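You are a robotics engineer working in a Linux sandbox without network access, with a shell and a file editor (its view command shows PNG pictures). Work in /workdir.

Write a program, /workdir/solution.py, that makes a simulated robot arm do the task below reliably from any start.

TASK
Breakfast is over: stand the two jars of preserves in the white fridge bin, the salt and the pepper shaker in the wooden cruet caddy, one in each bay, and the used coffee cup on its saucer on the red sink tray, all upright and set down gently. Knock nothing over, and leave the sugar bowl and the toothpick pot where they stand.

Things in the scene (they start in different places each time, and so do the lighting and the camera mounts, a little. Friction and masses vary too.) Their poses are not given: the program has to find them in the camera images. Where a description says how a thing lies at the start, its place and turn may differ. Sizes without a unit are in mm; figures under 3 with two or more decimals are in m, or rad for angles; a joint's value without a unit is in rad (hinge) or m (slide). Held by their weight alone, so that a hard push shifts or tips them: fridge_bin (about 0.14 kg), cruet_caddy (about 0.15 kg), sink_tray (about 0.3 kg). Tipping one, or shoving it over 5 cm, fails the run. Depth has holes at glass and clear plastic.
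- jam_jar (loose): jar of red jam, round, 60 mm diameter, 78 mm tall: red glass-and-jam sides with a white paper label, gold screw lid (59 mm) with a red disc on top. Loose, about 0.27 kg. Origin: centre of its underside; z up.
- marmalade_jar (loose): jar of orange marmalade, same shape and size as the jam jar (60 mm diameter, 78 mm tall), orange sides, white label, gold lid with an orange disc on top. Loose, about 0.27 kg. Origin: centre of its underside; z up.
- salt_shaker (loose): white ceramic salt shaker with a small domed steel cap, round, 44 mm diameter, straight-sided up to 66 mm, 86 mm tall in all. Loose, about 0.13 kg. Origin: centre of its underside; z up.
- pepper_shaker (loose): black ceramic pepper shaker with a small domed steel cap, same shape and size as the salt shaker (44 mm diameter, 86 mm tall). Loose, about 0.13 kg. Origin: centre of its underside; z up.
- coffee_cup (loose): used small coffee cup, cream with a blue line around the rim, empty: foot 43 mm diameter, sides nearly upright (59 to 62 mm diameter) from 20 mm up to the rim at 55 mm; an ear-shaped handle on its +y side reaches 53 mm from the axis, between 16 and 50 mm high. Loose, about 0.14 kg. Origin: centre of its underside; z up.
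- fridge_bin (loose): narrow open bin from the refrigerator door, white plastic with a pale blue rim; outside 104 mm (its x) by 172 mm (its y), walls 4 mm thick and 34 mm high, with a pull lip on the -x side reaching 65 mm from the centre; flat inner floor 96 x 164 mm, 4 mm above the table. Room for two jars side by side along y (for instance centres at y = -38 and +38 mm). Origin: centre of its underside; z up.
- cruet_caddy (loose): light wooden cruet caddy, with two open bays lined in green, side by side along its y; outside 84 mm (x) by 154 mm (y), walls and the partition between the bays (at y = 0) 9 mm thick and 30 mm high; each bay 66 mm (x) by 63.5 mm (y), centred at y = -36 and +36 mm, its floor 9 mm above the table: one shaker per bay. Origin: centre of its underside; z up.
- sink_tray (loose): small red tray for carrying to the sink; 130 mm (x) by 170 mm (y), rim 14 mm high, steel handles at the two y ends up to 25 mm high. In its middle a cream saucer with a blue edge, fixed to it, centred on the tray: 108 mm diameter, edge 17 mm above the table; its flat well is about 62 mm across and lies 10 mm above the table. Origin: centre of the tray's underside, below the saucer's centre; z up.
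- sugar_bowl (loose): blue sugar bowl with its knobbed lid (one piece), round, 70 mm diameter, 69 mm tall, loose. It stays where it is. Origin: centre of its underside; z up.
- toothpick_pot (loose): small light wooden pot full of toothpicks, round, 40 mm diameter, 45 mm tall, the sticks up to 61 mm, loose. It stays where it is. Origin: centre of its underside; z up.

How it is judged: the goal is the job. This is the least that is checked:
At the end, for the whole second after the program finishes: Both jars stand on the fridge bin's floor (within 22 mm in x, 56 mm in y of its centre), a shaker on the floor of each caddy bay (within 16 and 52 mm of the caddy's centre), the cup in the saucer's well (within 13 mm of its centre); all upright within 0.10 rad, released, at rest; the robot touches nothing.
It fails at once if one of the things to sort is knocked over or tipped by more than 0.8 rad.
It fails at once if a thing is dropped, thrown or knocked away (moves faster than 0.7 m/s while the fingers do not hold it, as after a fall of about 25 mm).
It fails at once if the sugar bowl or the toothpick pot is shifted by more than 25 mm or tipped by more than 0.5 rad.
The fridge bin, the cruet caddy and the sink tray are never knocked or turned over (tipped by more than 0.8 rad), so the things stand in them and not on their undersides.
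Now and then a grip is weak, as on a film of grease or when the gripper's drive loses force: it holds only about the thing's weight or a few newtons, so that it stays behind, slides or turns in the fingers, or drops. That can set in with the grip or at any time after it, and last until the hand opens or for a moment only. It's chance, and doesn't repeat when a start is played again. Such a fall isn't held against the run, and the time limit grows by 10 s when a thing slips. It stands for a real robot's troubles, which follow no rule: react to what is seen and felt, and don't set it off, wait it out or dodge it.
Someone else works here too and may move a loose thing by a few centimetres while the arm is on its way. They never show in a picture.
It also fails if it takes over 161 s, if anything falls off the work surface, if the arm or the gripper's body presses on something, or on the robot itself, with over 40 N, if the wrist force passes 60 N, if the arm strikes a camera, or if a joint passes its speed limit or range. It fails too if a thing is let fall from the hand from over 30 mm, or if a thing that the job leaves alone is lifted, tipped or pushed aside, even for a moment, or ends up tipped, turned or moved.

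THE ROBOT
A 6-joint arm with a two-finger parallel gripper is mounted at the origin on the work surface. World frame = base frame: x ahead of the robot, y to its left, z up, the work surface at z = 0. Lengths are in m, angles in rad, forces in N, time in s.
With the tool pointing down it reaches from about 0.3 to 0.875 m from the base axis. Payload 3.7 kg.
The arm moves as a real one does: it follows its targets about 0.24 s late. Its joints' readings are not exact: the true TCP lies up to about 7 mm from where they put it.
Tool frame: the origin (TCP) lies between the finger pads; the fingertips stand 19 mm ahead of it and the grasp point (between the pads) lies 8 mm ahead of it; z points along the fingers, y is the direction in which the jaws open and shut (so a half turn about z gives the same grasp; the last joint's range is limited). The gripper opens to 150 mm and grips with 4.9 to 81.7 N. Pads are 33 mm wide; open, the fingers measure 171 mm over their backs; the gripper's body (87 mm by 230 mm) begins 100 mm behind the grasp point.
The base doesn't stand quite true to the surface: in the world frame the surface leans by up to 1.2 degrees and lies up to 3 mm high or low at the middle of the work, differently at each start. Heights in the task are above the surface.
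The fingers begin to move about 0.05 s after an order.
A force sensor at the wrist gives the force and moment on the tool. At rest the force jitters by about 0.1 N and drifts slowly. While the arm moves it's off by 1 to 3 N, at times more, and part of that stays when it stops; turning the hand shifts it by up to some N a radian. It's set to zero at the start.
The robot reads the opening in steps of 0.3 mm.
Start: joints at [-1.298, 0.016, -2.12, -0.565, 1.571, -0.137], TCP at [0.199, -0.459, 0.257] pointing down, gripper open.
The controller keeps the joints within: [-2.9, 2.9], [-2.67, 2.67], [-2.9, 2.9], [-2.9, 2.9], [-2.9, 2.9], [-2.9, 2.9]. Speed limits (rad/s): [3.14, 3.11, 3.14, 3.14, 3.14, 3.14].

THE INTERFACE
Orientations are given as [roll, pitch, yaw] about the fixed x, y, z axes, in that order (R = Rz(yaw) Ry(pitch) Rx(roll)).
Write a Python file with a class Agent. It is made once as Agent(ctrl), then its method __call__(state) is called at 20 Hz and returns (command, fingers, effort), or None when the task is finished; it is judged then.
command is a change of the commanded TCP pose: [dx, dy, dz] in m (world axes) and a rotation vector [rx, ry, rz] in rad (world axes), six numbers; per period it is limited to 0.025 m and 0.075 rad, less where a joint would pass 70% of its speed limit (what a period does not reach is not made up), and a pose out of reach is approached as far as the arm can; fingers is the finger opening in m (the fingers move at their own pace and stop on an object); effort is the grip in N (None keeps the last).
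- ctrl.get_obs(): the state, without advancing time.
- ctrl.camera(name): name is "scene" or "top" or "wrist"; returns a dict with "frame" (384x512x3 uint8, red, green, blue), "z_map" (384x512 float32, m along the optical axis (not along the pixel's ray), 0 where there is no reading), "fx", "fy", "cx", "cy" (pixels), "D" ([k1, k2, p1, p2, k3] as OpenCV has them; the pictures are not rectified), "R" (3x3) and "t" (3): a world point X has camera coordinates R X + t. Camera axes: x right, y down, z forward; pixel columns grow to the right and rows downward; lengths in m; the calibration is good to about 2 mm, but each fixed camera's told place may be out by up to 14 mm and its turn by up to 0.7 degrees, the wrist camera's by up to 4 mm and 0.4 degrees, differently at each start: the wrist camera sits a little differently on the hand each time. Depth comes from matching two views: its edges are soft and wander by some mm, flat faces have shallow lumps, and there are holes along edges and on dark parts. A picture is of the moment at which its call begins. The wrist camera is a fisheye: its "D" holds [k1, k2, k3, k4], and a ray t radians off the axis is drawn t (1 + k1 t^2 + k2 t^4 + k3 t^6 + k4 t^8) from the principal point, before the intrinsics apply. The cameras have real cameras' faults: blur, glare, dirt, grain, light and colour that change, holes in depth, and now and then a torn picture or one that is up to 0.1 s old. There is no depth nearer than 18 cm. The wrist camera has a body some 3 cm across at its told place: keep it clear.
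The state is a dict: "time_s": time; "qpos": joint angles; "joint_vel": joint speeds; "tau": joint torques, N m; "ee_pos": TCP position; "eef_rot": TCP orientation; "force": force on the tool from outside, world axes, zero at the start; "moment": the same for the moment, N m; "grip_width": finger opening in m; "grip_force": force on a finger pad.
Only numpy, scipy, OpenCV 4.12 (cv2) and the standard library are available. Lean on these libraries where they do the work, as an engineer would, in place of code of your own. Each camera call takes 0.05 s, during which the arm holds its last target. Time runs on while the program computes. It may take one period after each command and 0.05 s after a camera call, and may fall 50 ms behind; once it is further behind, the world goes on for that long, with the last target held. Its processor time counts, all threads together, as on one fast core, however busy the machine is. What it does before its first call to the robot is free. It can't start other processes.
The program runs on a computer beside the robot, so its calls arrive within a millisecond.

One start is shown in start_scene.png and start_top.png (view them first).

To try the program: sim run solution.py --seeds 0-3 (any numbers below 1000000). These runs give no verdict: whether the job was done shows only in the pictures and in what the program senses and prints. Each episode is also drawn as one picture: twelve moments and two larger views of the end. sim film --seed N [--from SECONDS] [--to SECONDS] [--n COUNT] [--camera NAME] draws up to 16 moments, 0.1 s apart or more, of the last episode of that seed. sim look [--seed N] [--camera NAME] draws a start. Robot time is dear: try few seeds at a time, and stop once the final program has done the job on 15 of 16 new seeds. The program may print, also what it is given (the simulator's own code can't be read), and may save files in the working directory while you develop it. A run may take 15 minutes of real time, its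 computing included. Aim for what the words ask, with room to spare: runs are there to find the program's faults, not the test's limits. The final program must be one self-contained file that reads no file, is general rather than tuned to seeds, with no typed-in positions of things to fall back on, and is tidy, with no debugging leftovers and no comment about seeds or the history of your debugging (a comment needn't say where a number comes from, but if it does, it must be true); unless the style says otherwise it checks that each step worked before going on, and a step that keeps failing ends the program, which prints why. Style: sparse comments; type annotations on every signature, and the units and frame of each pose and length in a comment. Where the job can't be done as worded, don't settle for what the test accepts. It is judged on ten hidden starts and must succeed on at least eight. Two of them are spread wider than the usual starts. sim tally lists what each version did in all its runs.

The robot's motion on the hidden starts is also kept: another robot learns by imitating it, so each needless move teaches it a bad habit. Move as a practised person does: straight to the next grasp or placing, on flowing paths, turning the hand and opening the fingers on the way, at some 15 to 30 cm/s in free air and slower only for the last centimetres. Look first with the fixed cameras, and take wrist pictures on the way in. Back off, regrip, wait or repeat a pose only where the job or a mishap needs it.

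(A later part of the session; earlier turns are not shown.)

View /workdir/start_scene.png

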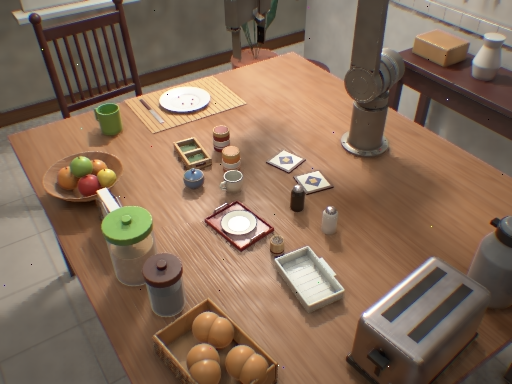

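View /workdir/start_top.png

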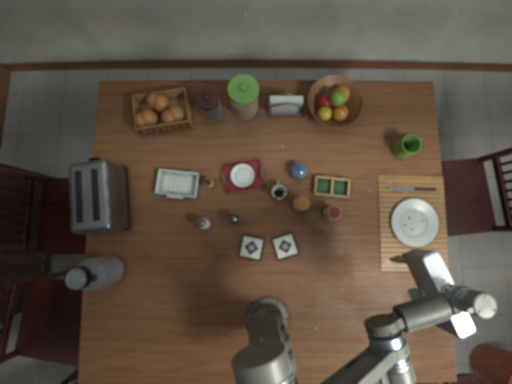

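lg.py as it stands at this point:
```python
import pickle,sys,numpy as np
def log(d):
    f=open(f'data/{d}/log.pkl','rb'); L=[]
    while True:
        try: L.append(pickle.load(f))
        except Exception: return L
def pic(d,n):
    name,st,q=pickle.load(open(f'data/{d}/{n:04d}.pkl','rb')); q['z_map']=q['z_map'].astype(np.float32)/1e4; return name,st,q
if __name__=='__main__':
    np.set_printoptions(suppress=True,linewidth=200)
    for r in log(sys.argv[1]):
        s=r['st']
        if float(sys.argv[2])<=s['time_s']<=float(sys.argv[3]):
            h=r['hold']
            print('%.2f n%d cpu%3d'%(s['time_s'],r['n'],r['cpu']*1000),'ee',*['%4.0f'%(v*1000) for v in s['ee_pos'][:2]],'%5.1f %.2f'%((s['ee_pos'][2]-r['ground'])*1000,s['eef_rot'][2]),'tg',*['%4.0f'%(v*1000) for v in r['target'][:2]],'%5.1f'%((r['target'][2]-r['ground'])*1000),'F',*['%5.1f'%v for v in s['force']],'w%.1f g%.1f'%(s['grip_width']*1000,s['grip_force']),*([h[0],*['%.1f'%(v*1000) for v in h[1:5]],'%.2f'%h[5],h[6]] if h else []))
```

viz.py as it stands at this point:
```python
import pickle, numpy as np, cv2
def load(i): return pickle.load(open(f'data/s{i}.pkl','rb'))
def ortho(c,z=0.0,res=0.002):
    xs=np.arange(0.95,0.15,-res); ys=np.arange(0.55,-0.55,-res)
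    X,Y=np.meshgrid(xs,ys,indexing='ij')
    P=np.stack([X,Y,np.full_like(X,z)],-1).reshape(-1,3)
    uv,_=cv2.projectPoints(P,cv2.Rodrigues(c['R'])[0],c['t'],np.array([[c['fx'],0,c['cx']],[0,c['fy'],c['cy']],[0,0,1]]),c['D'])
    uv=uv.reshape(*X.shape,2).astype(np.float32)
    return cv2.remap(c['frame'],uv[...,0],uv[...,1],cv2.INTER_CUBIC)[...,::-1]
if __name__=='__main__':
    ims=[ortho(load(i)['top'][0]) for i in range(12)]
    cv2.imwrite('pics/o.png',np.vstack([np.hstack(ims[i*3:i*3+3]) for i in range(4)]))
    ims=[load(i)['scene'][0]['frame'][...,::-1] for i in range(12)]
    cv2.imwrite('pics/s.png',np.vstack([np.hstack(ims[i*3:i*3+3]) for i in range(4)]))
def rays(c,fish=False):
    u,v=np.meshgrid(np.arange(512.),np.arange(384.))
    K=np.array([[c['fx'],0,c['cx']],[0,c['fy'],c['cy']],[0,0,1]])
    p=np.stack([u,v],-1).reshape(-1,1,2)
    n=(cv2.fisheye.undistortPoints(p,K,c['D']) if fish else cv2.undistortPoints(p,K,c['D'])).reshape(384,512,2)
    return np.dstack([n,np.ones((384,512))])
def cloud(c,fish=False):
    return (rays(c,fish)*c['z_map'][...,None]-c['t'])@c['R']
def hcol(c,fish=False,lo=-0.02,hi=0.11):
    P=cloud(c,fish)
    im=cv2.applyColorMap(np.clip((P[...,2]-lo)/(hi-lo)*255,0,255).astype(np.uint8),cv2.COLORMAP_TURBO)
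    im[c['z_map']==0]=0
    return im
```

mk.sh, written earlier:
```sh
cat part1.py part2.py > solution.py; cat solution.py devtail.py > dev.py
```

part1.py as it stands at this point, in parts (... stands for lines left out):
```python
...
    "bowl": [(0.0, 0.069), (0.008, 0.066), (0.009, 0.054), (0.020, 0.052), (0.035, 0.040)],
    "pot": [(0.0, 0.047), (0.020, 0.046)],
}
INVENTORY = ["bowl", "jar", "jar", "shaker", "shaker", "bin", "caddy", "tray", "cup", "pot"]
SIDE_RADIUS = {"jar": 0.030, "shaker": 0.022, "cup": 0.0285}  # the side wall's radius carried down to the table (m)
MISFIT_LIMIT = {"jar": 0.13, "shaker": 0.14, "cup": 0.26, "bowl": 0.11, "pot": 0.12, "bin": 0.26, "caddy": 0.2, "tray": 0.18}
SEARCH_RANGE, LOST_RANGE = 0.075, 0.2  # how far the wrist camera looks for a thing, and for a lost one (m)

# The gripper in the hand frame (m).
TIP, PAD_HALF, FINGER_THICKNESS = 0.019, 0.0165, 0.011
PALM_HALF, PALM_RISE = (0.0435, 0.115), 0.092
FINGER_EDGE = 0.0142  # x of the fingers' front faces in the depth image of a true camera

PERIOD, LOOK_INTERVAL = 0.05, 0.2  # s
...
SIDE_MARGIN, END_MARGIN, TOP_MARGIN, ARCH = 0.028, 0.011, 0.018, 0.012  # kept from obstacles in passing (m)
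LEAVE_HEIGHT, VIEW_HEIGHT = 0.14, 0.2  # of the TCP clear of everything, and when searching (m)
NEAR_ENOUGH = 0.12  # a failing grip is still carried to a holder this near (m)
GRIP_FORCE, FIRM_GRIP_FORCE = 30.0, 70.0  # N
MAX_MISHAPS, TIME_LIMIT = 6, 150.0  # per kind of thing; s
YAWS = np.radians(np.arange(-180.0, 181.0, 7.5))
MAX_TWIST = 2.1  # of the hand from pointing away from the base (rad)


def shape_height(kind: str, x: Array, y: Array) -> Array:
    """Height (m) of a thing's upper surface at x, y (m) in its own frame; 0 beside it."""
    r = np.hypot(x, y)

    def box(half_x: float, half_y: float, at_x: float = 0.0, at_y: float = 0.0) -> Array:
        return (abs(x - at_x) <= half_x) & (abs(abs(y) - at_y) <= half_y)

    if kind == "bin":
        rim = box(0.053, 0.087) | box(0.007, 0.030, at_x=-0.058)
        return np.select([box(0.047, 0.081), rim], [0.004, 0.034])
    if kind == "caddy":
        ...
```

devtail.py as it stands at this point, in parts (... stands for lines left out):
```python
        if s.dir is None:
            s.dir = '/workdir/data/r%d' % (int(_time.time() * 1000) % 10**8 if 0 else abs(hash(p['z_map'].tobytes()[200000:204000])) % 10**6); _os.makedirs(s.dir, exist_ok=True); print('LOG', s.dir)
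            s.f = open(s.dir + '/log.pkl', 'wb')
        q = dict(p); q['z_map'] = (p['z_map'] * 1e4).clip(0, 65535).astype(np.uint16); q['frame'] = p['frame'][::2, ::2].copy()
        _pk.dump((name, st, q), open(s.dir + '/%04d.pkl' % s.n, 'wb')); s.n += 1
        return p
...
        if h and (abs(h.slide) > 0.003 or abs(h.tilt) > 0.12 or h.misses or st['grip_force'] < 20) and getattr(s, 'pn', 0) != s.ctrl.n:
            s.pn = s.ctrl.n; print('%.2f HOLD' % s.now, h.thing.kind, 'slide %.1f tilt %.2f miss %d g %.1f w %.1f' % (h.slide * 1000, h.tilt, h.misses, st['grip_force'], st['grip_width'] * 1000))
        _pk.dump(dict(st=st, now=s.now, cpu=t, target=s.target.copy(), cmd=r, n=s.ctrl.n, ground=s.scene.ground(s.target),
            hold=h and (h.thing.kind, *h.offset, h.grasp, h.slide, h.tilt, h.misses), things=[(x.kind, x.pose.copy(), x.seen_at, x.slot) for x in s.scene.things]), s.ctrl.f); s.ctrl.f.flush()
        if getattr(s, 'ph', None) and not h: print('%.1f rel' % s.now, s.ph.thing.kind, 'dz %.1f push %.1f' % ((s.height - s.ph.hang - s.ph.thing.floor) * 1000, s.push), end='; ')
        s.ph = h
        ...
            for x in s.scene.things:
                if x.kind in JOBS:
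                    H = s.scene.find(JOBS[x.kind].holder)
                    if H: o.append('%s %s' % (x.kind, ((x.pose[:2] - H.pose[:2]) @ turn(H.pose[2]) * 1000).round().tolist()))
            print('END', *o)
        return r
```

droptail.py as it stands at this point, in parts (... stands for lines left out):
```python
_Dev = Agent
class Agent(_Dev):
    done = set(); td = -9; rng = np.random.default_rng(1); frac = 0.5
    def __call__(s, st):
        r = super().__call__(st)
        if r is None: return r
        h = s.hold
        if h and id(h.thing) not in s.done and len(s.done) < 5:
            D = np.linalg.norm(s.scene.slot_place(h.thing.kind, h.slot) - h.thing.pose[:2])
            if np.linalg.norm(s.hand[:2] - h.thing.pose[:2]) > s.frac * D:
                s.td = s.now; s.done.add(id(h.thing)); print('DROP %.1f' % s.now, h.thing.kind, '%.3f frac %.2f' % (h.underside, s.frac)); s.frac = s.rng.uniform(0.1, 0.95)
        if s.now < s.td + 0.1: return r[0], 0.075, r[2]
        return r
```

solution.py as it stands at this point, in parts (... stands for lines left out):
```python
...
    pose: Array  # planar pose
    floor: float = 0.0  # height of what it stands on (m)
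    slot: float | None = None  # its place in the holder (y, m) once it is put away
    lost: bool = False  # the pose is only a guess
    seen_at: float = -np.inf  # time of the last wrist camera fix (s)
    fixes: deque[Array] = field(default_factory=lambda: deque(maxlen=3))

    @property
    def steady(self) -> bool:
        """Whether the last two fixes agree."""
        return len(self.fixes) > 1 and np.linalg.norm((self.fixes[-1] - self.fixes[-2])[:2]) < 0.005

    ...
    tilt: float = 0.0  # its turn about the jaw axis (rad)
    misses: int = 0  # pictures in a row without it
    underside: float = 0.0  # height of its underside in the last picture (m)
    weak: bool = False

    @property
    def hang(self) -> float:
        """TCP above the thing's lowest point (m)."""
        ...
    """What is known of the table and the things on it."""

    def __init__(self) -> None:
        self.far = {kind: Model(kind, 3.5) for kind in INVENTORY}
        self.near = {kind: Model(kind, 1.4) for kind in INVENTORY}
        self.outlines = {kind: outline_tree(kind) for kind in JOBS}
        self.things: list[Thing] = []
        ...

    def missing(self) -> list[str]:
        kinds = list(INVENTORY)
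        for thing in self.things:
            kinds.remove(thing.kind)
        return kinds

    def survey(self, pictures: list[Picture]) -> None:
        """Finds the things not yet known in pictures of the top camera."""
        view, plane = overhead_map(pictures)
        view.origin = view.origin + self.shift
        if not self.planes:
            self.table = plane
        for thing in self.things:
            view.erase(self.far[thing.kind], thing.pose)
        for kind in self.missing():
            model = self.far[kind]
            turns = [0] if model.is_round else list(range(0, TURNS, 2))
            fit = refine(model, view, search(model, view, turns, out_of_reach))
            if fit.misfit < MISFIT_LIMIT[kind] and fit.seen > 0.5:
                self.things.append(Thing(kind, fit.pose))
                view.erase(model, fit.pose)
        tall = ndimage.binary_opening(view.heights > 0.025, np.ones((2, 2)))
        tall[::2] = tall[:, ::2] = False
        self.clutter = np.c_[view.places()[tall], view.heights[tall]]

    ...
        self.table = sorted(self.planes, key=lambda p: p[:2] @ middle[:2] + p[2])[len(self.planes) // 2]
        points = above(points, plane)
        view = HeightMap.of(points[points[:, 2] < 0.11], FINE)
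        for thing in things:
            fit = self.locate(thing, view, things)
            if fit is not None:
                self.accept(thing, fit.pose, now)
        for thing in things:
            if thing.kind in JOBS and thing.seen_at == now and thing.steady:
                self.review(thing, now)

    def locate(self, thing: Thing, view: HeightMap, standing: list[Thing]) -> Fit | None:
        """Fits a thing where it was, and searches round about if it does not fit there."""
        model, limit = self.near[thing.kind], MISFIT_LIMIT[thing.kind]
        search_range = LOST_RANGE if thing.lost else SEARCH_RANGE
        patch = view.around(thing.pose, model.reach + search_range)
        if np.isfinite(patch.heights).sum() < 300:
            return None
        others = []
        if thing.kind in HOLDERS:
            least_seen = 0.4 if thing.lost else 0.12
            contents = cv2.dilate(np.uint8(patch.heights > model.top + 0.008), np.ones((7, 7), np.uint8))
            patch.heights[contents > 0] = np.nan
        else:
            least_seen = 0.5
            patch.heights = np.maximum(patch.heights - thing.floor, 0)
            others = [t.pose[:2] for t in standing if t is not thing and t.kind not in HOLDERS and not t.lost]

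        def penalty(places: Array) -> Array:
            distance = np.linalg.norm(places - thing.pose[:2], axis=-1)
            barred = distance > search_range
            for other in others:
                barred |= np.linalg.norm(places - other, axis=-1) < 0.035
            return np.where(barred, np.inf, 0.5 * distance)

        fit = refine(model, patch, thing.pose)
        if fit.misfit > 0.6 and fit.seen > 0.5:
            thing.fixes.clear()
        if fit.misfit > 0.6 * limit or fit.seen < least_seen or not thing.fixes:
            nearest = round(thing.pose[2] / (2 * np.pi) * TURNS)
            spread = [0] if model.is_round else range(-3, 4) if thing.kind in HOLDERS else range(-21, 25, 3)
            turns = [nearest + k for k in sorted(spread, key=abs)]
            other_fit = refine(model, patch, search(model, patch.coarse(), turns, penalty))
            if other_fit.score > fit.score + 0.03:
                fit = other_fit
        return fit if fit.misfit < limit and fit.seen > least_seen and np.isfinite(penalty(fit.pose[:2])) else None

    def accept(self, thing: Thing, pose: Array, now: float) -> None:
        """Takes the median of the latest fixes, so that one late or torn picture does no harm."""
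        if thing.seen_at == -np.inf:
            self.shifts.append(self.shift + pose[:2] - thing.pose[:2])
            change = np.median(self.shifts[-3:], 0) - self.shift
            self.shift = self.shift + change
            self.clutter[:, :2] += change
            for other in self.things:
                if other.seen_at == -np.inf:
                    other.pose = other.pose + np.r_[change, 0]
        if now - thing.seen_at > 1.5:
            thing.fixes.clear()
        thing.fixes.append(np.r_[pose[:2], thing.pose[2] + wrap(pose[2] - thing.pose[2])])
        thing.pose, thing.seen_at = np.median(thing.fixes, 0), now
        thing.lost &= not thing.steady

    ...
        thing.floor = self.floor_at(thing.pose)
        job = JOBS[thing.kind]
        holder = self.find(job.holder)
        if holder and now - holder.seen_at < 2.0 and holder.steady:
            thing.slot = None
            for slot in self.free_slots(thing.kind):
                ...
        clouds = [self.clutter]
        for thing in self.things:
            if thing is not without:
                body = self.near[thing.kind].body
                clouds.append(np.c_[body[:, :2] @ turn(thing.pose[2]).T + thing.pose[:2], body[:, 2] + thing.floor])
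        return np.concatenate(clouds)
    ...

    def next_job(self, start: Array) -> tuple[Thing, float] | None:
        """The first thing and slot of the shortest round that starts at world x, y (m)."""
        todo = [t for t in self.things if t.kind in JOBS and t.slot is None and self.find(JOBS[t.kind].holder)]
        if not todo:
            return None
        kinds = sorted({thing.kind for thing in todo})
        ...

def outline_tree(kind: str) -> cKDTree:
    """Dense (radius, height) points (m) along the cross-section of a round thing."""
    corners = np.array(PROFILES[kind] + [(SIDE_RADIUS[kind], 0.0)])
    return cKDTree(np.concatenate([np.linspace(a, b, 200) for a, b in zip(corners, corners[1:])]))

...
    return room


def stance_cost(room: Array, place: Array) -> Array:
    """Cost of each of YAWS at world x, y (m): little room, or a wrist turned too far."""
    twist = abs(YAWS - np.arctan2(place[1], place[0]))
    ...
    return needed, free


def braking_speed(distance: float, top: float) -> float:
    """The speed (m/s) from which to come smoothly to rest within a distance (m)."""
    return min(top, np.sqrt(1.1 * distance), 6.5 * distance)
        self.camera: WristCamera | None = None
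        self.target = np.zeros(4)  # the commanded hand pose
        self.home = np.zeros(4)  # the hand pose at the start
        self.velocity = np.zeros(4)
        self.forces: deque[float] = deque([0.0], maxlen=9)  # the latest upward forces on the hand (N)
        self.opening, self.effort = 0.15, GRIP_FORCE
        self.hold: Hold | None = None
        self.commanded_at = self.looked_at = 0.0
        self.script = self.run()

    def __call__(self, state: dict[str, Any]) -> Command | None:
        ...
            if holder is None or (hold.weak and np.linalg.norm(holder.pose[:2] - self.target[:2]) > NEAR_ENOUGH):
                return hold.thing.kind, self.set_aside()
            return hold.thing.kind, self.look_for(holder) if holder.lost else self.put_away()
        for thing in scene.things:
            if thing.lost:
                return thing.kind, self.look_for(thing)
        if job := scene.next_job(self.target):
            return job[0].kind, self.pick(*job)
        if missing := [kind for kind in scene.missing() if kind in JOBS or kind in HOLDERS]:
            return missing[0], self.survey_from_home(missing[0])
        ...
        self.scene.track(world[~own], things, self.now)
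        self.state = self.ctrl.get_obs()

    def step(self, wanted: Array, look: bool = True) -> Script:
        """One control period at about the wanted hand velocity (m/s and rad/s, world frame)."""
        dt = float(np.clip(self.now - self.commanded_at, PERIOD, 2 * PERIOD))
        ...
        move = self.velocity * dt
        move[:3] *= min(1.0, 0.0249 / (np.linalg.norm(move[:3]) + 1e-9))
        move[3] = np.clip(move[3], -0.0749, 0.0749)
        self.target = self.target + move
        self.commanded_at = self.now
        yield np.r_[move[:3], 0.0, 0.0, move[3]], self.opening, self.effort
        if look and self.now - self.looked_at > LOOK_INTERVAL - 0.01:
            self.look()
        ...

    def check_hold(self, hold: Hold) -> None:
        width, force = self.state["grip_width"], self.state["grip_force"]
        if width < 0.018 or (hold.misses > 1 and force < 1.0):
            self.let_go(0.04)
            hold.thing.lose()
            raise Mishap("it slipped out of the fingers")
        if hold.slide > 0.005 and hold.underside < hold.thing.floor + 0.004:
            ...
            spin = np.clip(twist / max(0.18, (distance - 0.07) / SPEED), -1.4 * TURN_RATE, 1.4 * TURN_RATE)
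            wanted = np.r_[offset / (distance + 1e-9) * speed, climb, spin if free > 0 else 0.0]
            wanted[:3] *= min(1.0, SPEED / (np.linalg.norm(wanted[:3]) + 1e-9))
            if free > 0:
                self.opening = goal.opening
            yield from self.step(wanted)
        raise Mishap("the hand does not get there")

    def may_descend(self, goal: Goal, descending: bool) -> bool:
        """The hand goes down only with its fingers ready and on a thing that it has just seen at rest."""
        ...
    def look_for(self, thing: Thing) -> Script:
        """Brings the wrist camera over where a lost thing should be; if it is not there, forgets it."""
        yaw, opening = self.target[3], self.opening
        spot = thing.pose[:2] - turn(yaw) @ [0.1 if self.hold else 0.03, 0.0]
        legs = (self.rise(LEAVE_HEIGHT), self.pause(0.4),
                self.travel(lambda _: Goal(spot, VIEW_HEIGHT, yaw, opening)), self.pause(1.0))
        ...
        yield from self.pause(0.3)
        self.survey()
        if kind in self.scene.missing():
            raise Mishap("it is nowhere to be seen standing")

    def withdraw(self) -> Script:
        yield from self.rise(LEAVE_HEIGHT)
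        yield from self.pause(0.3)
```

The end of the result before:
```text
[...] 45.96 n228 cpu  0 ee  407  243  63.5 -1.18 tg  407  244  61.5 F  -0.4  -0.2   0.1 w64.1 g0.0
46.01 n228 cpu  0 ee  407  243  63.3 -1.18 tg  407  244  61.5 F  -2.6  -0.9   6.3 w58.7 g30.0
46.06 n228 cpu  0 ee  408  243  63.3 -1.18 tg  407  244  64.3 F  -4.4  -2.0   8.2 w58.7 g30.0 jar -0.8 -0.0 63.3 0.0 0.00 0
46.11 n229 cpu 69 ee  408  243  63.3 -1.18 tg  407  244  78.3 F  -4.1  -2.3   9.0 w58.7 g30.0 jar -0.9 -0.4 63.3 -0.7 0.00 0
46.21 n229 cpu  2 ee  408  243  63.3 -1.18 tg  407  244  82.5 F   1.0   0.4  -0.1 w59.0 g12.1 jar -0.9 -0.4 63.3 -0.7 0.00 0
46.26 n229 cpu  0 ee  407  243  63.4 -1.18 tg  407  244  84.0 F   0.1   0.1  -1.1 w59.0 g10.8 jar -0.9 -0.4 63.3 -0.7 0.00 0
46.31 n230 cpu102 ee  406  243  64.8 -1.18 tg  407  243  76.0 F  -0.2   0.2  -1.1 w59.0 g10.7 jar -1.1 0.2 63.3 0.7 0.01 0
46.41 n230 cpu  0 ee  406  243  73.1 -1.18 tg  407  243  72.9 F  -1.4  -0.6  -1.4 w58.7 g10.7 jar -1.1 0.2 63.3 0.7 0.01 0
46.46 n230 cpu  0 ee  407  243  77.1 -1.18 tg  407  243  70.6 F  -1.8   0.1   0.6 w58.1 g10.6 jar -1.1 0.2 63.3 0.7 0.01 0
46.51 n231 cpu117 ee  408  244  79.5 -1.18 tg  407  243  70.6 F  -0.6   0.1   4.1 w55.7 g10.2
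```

```bash
cd /workdir; cat > t5.py <<'E'
from lg import *
from viz import hcol
import cv2
ims=[]
for d,ts in (('r376032',(6.6,17.0,33.5,46.8)),('r68225',(6.9,18.0,35.3)),('r80524',(6.5,))):
    L=log(d)
    for t in ts:
        n=[r['n'] for r in L if r['st']['time_s']<t][-1]-1
        _,st,c=pic(d,n); print(d,n); ims.append(np.hstack([cv2.resize(c['frame'],None,fx=2,fy=2)[...,::-1],hcol(c,True,-0.01,0.1)]))
cv2.imwrite('pics/o.png',np.vstack([np.hstack(ims[i*2:i*2+2]) for i in range(4)]))
E
python3 t5.py
```

View /workdir/pics/o.png

```text
r376032 32
r376032 85
r376032 165
r376032 232
r68225 34
r68225 91
r68225 175
r80524 32
```

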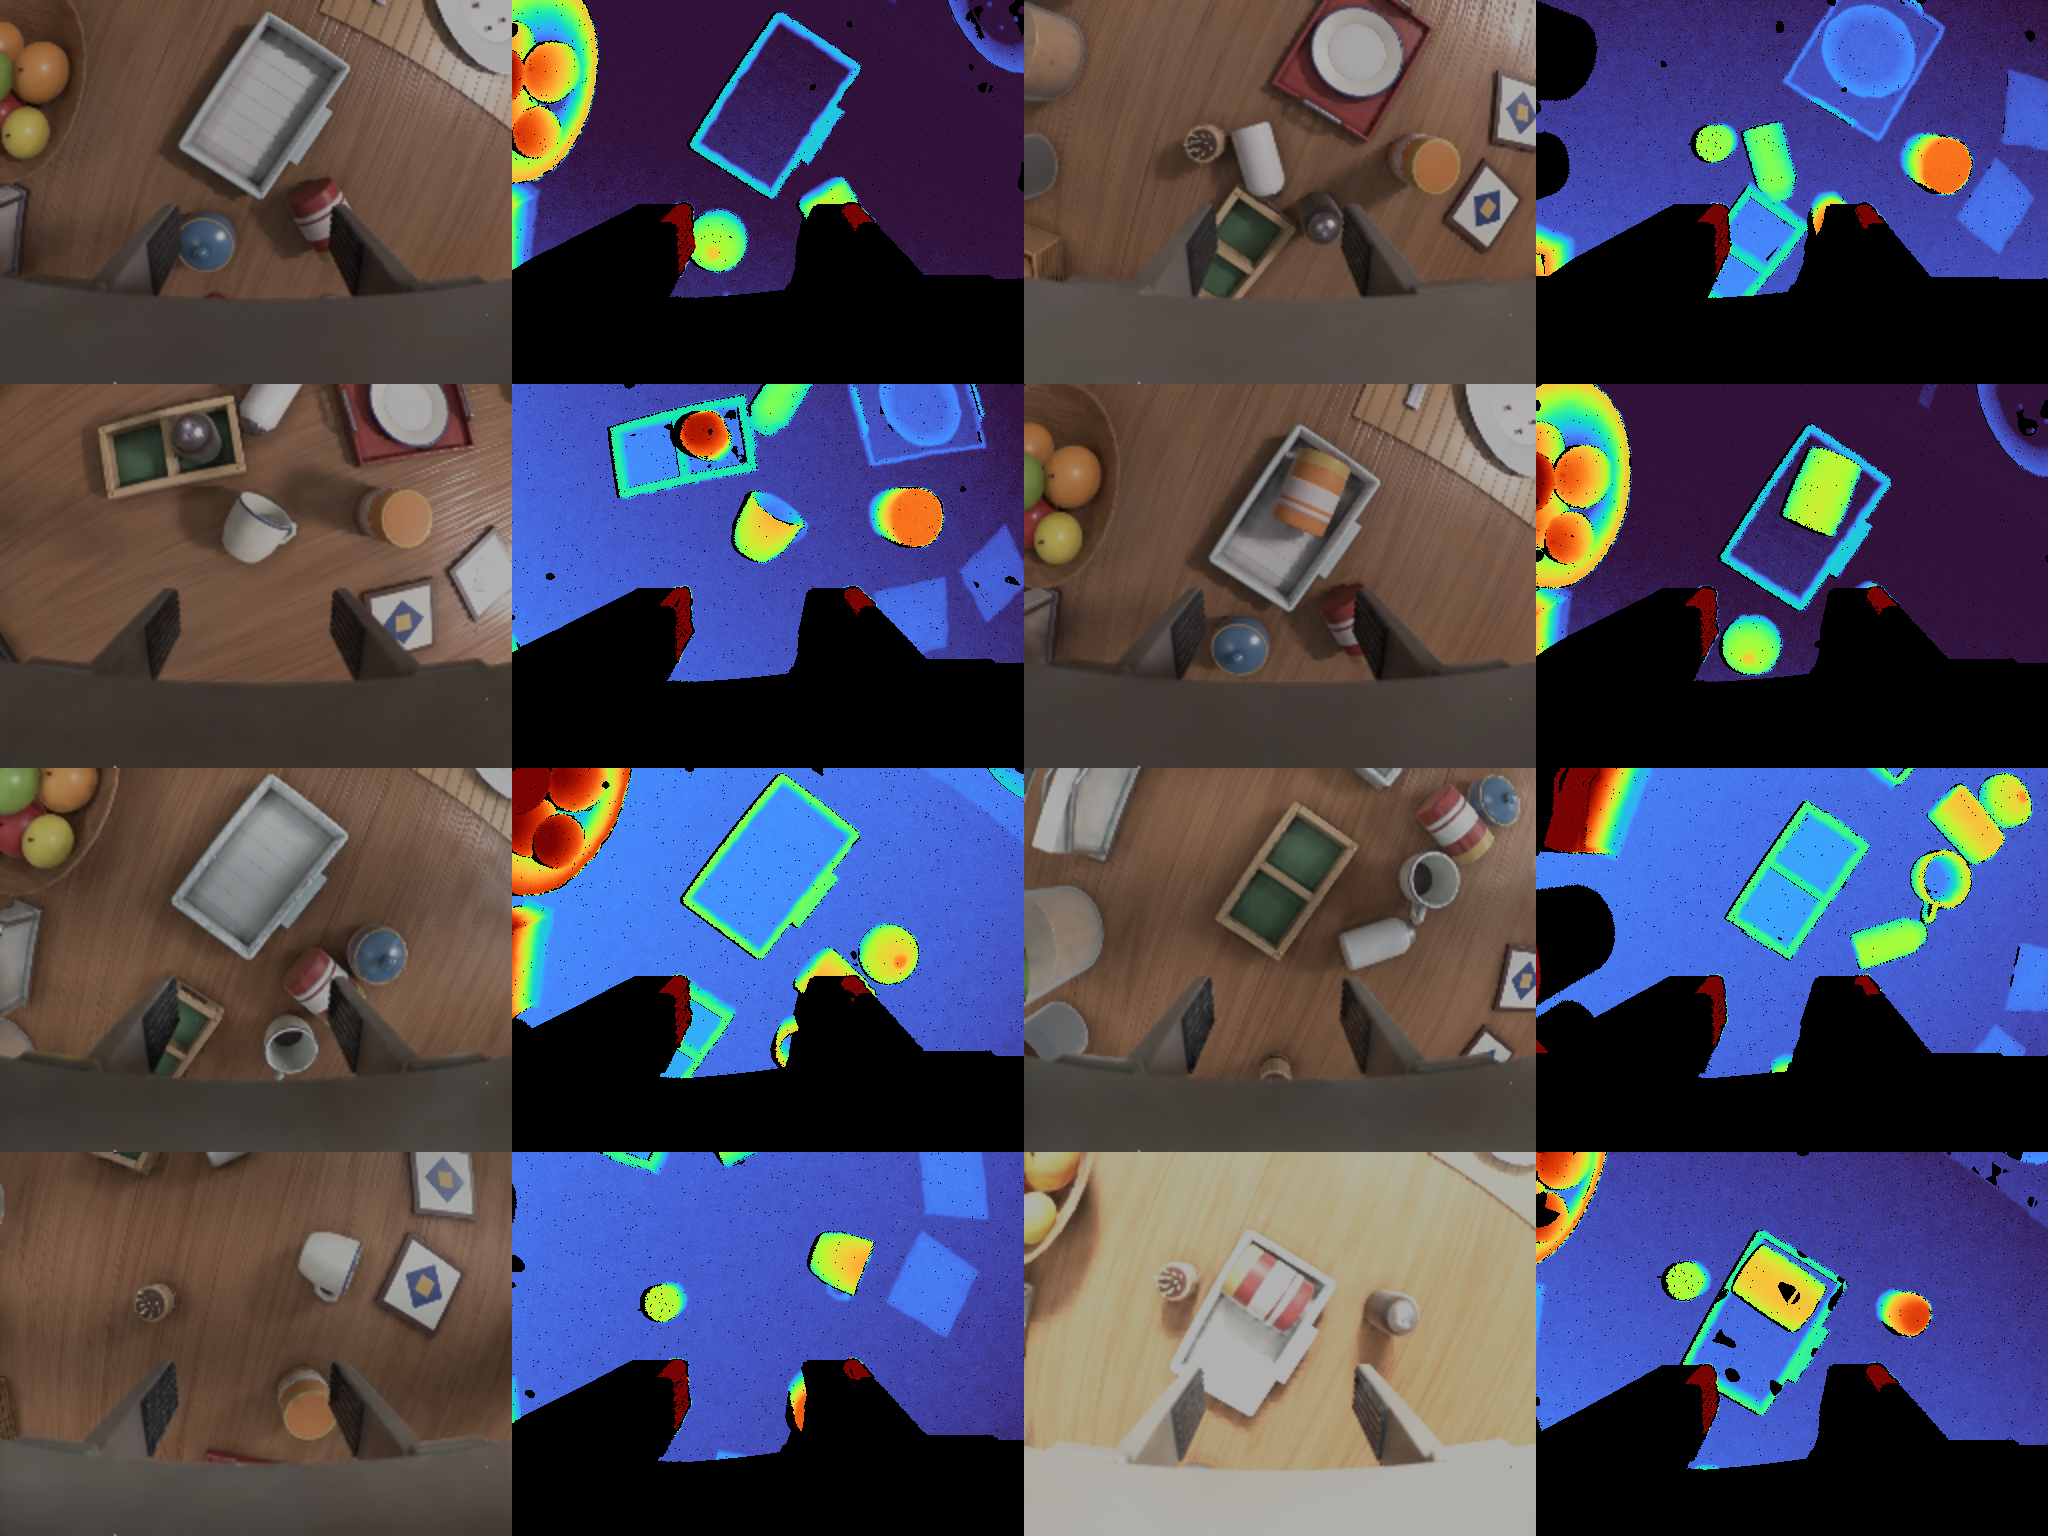

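```bash
cd /workdir; python3 - <<'E'
import re
s=open('part1.py').read()
def rep(a,b,n=1):
    global s
    assert s.count(a)>=1,a
    s=s.replace(a,b)
rep('''SIDE_RADIUS = {"jar": 0.030, "shaker": 0.022, "cup": 0.0285}  # the side wall's radius carried down to the table (m)
MISFIT_LIMIT = {"jar": 0.13, "shaker": 0.14, "cup": 0.26, "bowl": 0.11, "pot": 0.12, "bin": 0.26, "caddy": 0.2, "tray": 0.18}
''','''MISFIT_LIMIT = {"jar": 0.13, "shaker": 0.14, "cup": 0.26, "bowl": 0.11, "pot": 0.12, "bin": 0.26, "caddy": 0.2,
                "tray": 0.18, "lying jar": 0.14, "lying shaker": 0.14, "lying cup": 0.14}
''')
rep('''INVENTORY = [''','''# Things to put away: (radius, height) corners of the outer side, from the underside up (m).
SIDES = {
    "jar": [(0.030, 0.0), (0.030, 0.078)],
    "shaker": [(0.022, 0.0), (0.022, 0.066), (0.0175, 0.073), (0.014, 0.082), (0.006, 0.086)],
    "cup": [(0.0215, 0.0), (0.0295, 0.020), (0.031, 0.055)],
}
INVENTORY = [''')
rep('''    """Height (m) of a thing's upper surface at x, y (m) in its own frame; 0 beside it."""
''','''    """Height (m) of a thing's upper surface at x, y (m) in its own frame; 0 beside it.
    A lying thing's frame has its origin under its middle and x towards its top."""
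''')
rep('''    if kind == "bin":
        rim''','''    if kind.startswith("lying"):
        radii, levels = np.transpose(SIDES[kind.split()[1]])
        radius = np.interp(x + levels[-1] / 2, levels, radii, left=0.0, right=0.0)
        return np.where(abs(y) < radius, radii.max() + np.sqrt(np.maximum(radius ** 2 - y ** 2, 0)), 0.0)
    if kind == "bin":
        rim''')
rep("GRIP_FORCE, FIRM_GRIP_FORCE = 30.0, 70.0","GRIP_FORCE, FIRM_GRIP_FORCE = 30.0, 45.0")
rep("MAX_MISHAPS, TIME_LIMIT = 6, 150.0","MAX_MISHAPS, TIME_LIMIT = 12, 155.0")
rep('''FINGER_EDGE =''','''# Boxes round the gripper's body, the wrist camera and the wrist: centre and half sizes.
HAND_BOXES = [((0, 0, 0.141), (0.0435, 0.115, 0.049)), ((0.078, 0, 0.187), (0.02, 0.02, 0.02)),
              ((0, 0, 0.295), (0.07, 0.09, 0.105))]
WRIST_RISE = 0.3
FINGER_EDGE =''')
open('part1.py','w').write(s)

s=open('part2.py').read()
rep('''    lost: bool = False  # the pose is only a guess
''','''    lying: bool = False
    lost: bool = False  # the pose is only a guess
    doubts: int = 0  # pictures in a row that show its place without it
''')
rep('''    @property
    def steady''','''    @property
    def shape(self) -> str:
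        return f"lying {self.kind}" if self.lying else self.kind

    @property
    def steady''')
rep('''    weak: bool = False
''','''    weak: bool = False
    felt_at: Array = field(default_factory=lambda: np.zeros(2))  # world x, y (m) where the fingers last felt it
''')
rep('''        self.far = {kind: Model(kind, 3.5) for kind in INVENTORY}
        self.near = {kind: Model(kind, 1.4) for kind in INVENTORY}''','''        self.far = {shape: Model(shape, 3.5) for shape in MISFIT_LIMIT}
        self.near = {shape: Model(shape, 1.4) for shape in MISFIT_LIMIT}''')
a=s.index("        for thing in self.things:\n            view.erase"); b=s.index("        tall = ndimage.binary_opening")
s=s[:a]+'''        for thing in self.things:
            view.erase(self.far[thing.shape], thing.pose)
        for lying in (False, True):
            for thing in [Thing(kind, np.zeros(3), lying=lying) for kind in self.missing() if kind in JOBS or not lying]:
                model = self.far[thing.shape]
                turns = [0] if model.is_round else list(range(0, TURNS, 2))
                fit = refine(model, view, search(model, view, turns, out_of_reach))
                if fit.misfit < MISFIT_LIMIT[thing.shape] and fit.seen > 0.5:
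                    thing.pose = fit.pose
                    self.things.append(thing)
                    view.erase(model, fit.pose)
'''+s[b:]
a=s.index("        for thing in things:\n            fit = self.locate"); b=s.index("    def accept(")
s=s[:a]+'''        for thing in things:
            self.follow(thing, view, things, now)
        for thing in things:
            if thing.kind in JOBS and thing.seen_at == now and thing.steady:
                self.review(thing, now)

    def follow(self, thing: Thing, view: HeightMap, standing: list[Thing], now: float) -> None:
        """Fits a thing where it was, and searches round about if it does not fit there."""
        model = self.near[thing.shape]
        search_range = LOST_RANGE if thing.lost else SEARCH_RANGE
        patch = view.around(thing.pose, model.reach + search_range)
        if np.isfinite(patch.heights).sum() < 300:
            return
        others = []
        if thing.kind in HOLDERS:
            least_seen = 0.4 if thing.lost else 0.12
            contents = cv2.dilate(np.uint8(patch.heights > model.top + 0.008), np.ones((7, 7), np.uint8))
            patch.heights[contents > 0] = np.nan
        else:
            least_seen = 0.6 if thing.lost or thing.lying else 0.5
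            patch.heights = np.maximum(patch.heights - thing.floor, 0)
            others = [t.pose[:2] for t in standing if t is not thing and t.kind not in HOLDERS and not t.lost]

        def penalty(places: Array) -> Array:
            distance = np.linalg.norm(places - thing.pose[:2], axis=-1)
            barred = distance > search_range
            for other in others:
                barred |= np.linalg.norm(places - other, axis=-1) < 0.035
            return np.where(barred, np.inf, 0.5 * distance)

        here = refine(model, patch, thing.pose)
        fits = [(here, thing.shape)]
        if here.misfit > 0.6 * MISFIT_LIMIT[thing.shape] or here.seen < least_seen or thing.lost or not thing.fixes:
            nearest = round(thing.pose[2] / (2 * np.pi) * TURNS)
            for shape in [thing.kind, f"lying {thing.kind}"] if thing.lost and thing.kind in JOBS else [thing.shape]:
                model = self.near[shape]
                spread = [0] if model.is_round else range(-3, 4) if shape in HOLDERS else range(-21, 25, 3)
                turns = [nearest + k for k in sorted(spread, key=abs)]
                fits.append((refine(model, patch, search(model, patch.coarse(), turns, penalty)), shape))
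        fits = [(fit, shape) for fit, shape in fits
                if fit.misfit < MISFIT_LIMIT[shape] and fit.seen > least_seen and np.isfinite(penalty(fit.pose[:2]))]
        if fits:
            fit, shape = max(fits, key=lambda item: item[0].score + 0.02 * (item[0] is here))
            if shape != thing.shape or abs(wrap(fit.pose[2] - thing.pose[2])) > 0.6:
                thing.lying = shape != thing.kind
                thing.fixes.clear()
            self.accept(thing, fit.pose, now)
        elif here.misfit > 0.3 and here.seen > 0.6:
            thing.doubts += 1
            thing.fixes.clear()
            if thing.doubts > 2:
                thing.lose()

'''+s[b:]
rep("thing.pose, thing.seen_at = np.median(thing.fixes, 0), now","thing.pose, thing.seen_at, thing.doubts = np.median(thing.fixes, 0), now, 0")
rep("if holder and now - holder.seen_at < 2.0 and holder.steady:","if holder and holder.steady and now - holder.seen_at < 2.0 and not thing.lying:")
rep("body = self.near[thing.kind].body","body = self.near[thing.shape].body")
rep("        todo = [t for t in self.things if t.kind in JOBS and t.slot is None and self.find(JOBS[t.kind].holder)]",
    "        todo = [t for t in self.things\n                if t.kind in JOBS and t.slot is None and not t.lying and self.find(JOBS[t.kind].holder)]")
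rep("corners = np.array(PROFILES[kind] + [(SIDE_RADIUS[kind], 0.0)])","corners = np.array(PROFILES[kind] + SIDES[kind][1::-1])")
rep('''def stance_cost(''','''def attitude(yaw: float, pitch: float) -> Rotation:
    """The hand frame's turn in the world; a positive pitch leans the wrist towards the camera's side."""
    return Rotation.from_euler("ZY", [yaw, pitch])


def leaning_hand_fits(obstacles: Array, tcp: Array, yaw: float, pitch: float, width: float, margin: float) -> bool:
    """Whether the hand, with its TCP at [world x, world y, height] (m) and its fingers `width` (m) apart,
    is within the arm's reach and keeps `margin` (m) from the obstacles."""
    frame = attitude(yaw, pitch)
    wrist = tcp + frame.apply([0, 0, WRIST_RISE])
    if not 0.33 < np.hypot(*wrist[:2]) < 0.83 or abs(yaw - np.arctan2(wrist[1], wrist[0])) > MAX_TWIST + 0.2:
        return False
    points = frame.apply(np.concatenate([obstacles, obstacles * [1, 1, 0.6]]) - tcp, inverse=True)
    fingers = ((0, 0, (PALM_RISE - TIP) / 2), (PAD_HALF, width / 2 + FINGER_THICKNESS, (PALM_RISE + TIP) / 2))
    return not any((abs(points - centre) - half < margin).all(1).any() for centre, half in [fingers, *HAND_BOXES])


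def standing_spot(obstacles: Array, near: Array, height: float, pitch: float, width: float) -> Array | None:
    """The planar pose nearest the hand pose `near` at which the leaning hand, its TCP at `height` (m),
    can stand a thing on the free table."""
    spots = np.mgrid[0.32:0.76:0.03, -0.42:0.43:0.03].reshape(2, -1).T
    spots = spots[cKDTree(obstacles[:, :2]).query(spots)[0] > 0.075]
    poses = [np.r_[spot, yaw] for spot in spots for yaw in YAWS[::3]]
    poses.sort(key=lambda pose: np.hypot(*(pose[:2] - near[:2])) + 0.15 * abs(pose[2] - near[3]))
    return next((pose for pose in poses
                 if leaning_hand_fits(obstacles, np.r_[pose[:2], height], pose[2], pitch, width, 0.02)), None)


def lid_is_ahead(picture: Picture, jar: Thing, ground: float) -> bool:
    """Whether a lying jar's lid, which is yellower than its glass, is at the +x end of its frame.
    `ground` is the table's world z (m)."""
    matrix = np.array([[picture["fx"], 0, picture["cx"]], [0, picture["fy"], picture["cy"]], [0, 0, 1]])
    yellowness = []
    for end in (1, -1):
        patch = np.mgrid[0.030:0.0361:0.002, -0.016:0.0161:0.002].reshape(2, -1).T * end
        heights = shape_height(jar.shape, *patch.T) + jar.floor + ground
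        points = np.c_[patch @ turn(jar.pose[2]).T + jar.pose[:2], heights]
        pixels = cv2.fisheye.projectPoints(points[None], cv2.Rodrigues(picture["R"])[0], picture["t"], matrix, picture["D"])[0]
        red, green, blue = cv2.remap(picture["frame"], np.float32(pixels), None, cv2.INTER_LINEAR)[0].T.astype(float)
        yellowness.append((green - blue).sum() / max((red - blue).sum(), 1.0))
    return yellowness[0] > yellowness[1]


def stance_cost(''')
rep('''        self.velocity = np.zeros(4)
''','''        self.pitch = 0.0  # the commanded lean of the hand (rad)
        self.velocity = np.zeros(4)
''')
rep('''        for thing in scene.things:
            if thing.lost:
                return thing.kind, self.look_for(thing)
        if job := scene.next_job(self.target):
''','''        if abs(self.pitch) > 0.005:
            return "hand", self.straighten()
        for thing in scene.things:
            if thing.lost:
                return thing.kind, self.look_for(thing)
        job = scene.next_job(self.target)
        for thing in scene.things:
            if thing.lying and (job is None or thing not in self.postponed):
                return thing.kind, self.stand_up(thing)
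        if job:
''')
rep('''        self.commanded_at = self.looked_at = 0.0
''','''        self.postponed: list[Thing] = []  # lying things to try again once the table is clearer
        self.commanded_at = self.looked_at = 0.0
''')
rep("def step(self, wanted: Array, look: bool = True) -> Script:","def step(self, wanted: Array, look: bool = True, pitch_rate: float = 0.0) -> Script:")
rep('''        self.target = self.target + move
        self.commanded_at = self.now
        yield np.r_[move[:3], 0.0, 0.0, move[3]], self.opening, self.effort''','''        before = attitude(self.target[3], self.pitch)
        self.target, self.pitch = self.target + move, self.pitch + pitch_rate * PERIOD
        self.commanded_at = self.now
        rotation = (attitude(self.target[3], self.pitch) * before.inv()).as_rotvec()
        yield np.r_[move[:3], rotation], self.opening, self.effort''')
rep('''        if width < 0.018 or (hold.misses > 1 and force < 1.0):
            self.let_go(0.04)
''','''        if force > LEAST_GRIP:
            hold.felt_at = self.hand[:2]
        if width < 0.018 or (hold.misses > 1 and force < LEAST_GRIP):
            self.let_go(0.04)
            hold.thing.pose[:2] = hold.felt_at
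''')
rep('''            if free > 0:
                self.opening = goal.opening
''','''            if free > 0:
                self.opening = goal.opening
            if self.hold and self.state["grip_force"] < LEAST_GRIP:
                wanted = np.array([0.0, 0.0, 0.05, 0.0])  # do not follow a falling thing down
''')
rep("spot = thing.pose[:2] - turn(yaw) @ [0.1 if self.hold else 0.03, 0.0]","spot = within_reach(thing.pose[:2] - turn(yaw) @ [0.11, 0.0])")
rep('''def braking_speed(''','''def within_reach(place: Array) -> Array:
    """The nearest world x, y (m) that the arm reaches with ease."""
    distance = np.linalg.norm(place)
    return place * np.clip(distance, 0.33, 0.82) / distance


def braking_speed(''')
rep('''"it is nowhere to be seen standing"''','''"it is nowhere to be seen"''')
rep('''    def withdraw(''','''    def glide(self, place: Array, height: float, yaw: float, pitch: float, speed: float = 0.17) -> Script:
        """Moves the TCP straight to world x, y `place` and `height` (m) while turning and leaning the hand.
        Ends early if the hand meets something on its way down."""
        goal = np.r_[place[:2], self.scene.ground(place) + height, yaw, pitch]
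        while True:
            error = goal - np.r_[self.target, self.pitch]
            distance = max(np.linalg.norm(error[:3]), 0.22 * np.linalg.norm(error[3:]))
            if distance < 0.0008 or (error[2] < -0.8 * distance and self.push > 8.0):
                return
            wanted = error * braking_speed(distance, speed) / distance
            yield from self.step(wanted[:4], look=False, pitch_rate=wanted[4])

    def straighten(self) -> Script:
        yield from self.rise(VIEW_HEIGHT - 0.05, stop=False)
        yield from self.glide(self.target, VIEW_HEIGHT, self.target[3], 0.0)

    def stand_up(self, thing: Thing) -> Script:
        """Grips a fallen thing with the hand leaning towards its top, and leans the other way to stand it up."""
        radius, length = np.max(SIDES[thing.kind], 0)
        azimuth = np.arctan2(thing.pose[1], thing.pose[0])
        yaw = azimuth + wrap(2 * (thing.pose[2] - azimuth)) / 2
        yield from self.travel(lambda _: Goal(thing.pose[:2], LEAVE_HEIGHT + 0.02, yaw, 0.12, thing))
        yield from self.pause(0.5)
        if not (thing.lying and thing.steady):
            raise Mishap("it does not lie still")
        heading = thing.pose[2]
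        if thing.kind == "jar" and not lid_is_ahead(self.ctrl.camera("wrist"), thing, self.scene.ground(thing.pose)):
            heading += np.pi
        yaw += wrap(2 * (heading - yaw)) / 2
        side, obstacles = np.sign(np.cos(heading - yaw)), self.scene.obstacles(thing)
        height = thing.floor + radius + 0.010
        for gap, lean, along in itertools.product((0.024, 0.012, 0.006), (0.52, 0.35), (0.008, 0.0, -0.008)):
            place = thing.pose[:2] + turn(heading) @ [along, 0.0]
            if leaning_hand_fits(obstacles, np.r_[place, height], yaw, side * lean, 2 * radius + gap, gap / 4):
                pitch, stand_height = side * (lean - 1.5), length / 2 + along
                spot = standing_spot(obstacles, self.target, stand_height, pitch, 2 * radius + 0.03)
                if spot is not None:
                    break
        else:
            if thing in self.postponed:
                raise Failure(f"the {thing.kind} has fallen where the hand has no room to stand it up")
            self.postponed.append(thing)
            raise Mishap("there is no room to stand it up yet")
        self.opening = 2 * radius + gap
        yield from self.glide(place, 0.125, yaw, side * lean)
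        yield from self.glide(place, height, yaw, side * lean, speed=0.08)
        yield from self.grip(thing, 2 * radius)
        thing.lose()
        yield from self.rise(VIEW_HEIGHT - 0.05, speed=0.14, stop=False)
        for leg in (self.glide(spot, VIEW_HEIGHT - 0.02, spot[2], pitch), self.glide(spot, stand_height + 0.007, spot[2], pitch, 0.1)):
            for command in leg:
                if self.state["grip_width"] < 0.018:
                    self.opening = 0.1
                    raise Mishap("it slipped out of the fingers")
                thing.pose[:2] = self.hand[:2]
                yield command
        yield from self.touch_down(stand_height, weak=True)
        thing.lying, thing.floor, self.opening = False, 0.0, 2 * radius + 0.03
        yield from self.await_opening(2 * radius + 0.025)

    def withdraw(''')
open('part2.py','w').write(s)
s=open('part1.py').read()
rep("MAX_MISHAPS, TIME","LEAST_GRIP = 2.0  # with less the fingers have lost touch (N)\nMAX_MISHAPS, TIME")
open('part1.py','w').write(s)
s=open('devtail.py').read()
rep("q['frame'] = p['frame'][::2, ::2].copy()","q['frame'] = p['frame']")
rep("(x.kind, x.pose.copy()","(x.shape + '?' * x.lost, x.pose.copy()")
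rep("    def __call__","""    def next_task(s):
        t = super().next_task()
        if t and t[1].__name__ not in ('pick', 'put_away', 'withdraw'): print('%.1f TASK' % s.now, t[0], t[1].__name__)
        return t
    def __call__""")
rep("o.append('%s %s' % (x.kind,","o.append('%s%s %s' % (x.shape, '' if len(x.fixes) > 1 else '(UNSEEN)',")
open('devtail.py','w').write(s)
E
sed -i 's/len(s.done) < 5/len(s.done) < 3/; s/uniform(0.1, 0.95)/uniform(0.1, 0.6)/; s/frac = 0.5/frac = 0.3/' droptail.py
sh mk.sh; sim run drop.py --seeds 12,5 2>&1 | grep -v "HOLD\|JUMP"
```

```text
seed 12: ran (62.79 s, 0.14 s of it while the program computed)
  peaks (forces smoothed over 0.04 s; joint_speed as a share of its limit): {'wrist_N': 9.9, 'joint_speed': 0.39}
  printed:
    LOG /workdir/data/r439218
    DROP 4.3 jar 0.077 frac 0.30
    4.4 s, jar: the grip is failing
    4.8 s, jar: it slipped out of the fingers
    4.8 TASK jar look_for
    DROP 9.4 shaker 0.071 frac 0.36
    9.5 s, shaker: the grip is failing
    9.9 s, shaker: it slipped out of the fingers
    9.9 TASK shaker look_for
    10.4 TASK shaker stand_up
    21.4 TASK hand straighten
    29.1 rel shaker dz -0.5 push 4.7; DROP 33.8 shaker 0.126 frac 0.58
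    33.9 s, shaker: the grip is failing
    34.3 s, shaker: it slipped out of the fingers
    34.3 TASK shaker look_for
    40.0 s, shaker: the grip is failing
    40.8 rel shaker dz 0.5 push 4.9; 48.1 rel cup dz -0.3 push 6.2; 55.1 rel jar dz 0.8 push 4.3; 60.5 rel jar dz 0.6 push 6.1; All five things are in their places after 61.5 s.
    END jar [1.0, -39.0] jar [-0.0, 39.0] shaker [1.0, -35.0] shaker [2.0, 36.0] cup [-0.0, 3.0]
seed 5: stopped at 28.79 s: the arm or the gripper's body pressed on something with over 40 N (28.79 s, 0.16 s of it while the program computed)
  peaks (forces smoothed over 0.04 s; joint_speed as a share of its limit): {'wrist_N': 35.74, 'joint_speed': 0.67}
  printed:
    LOG /workdir/data/r183424
    DROP 3.8 jar 0.062 frac 0.30
    4.0 s, jar: the grip is failing
    4.4 s, jar: it slipped out of the fingers
    4.4 TASK jar look_for
    7.4 s, shaker: the grip is failing
    7.4 TASK shaker set_aside
    7.8 s, shaker: it stayed behind
    7.8 rel shaker dz 0.1 push 0.0; DROP 10.7 shaker 0.112 frac 0.36
    10.8 s, shaker: the grip is failing
    10.8 TASK shaker set_aside
    11.2 s, shaker: it slipped out of the fingers
    11.2 TASK shaker look_for
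    12.7 TASK shaker stand_up
    17.6 s, shaker: it slipped out of the fingers
    17.6 TASK hand straighten
    18.6 TASK shaker stand_up
    23.9 s, shaker: the hand struck something on the way down
    23.9 TASK hand straighten
    25.3 TASK shaker stand_up
seed 5 drawn, picture: /workdir/pics/film_35_5.png
seed 12 drawn, picture: /workdir/pics/film_35_12.png
2 run
```

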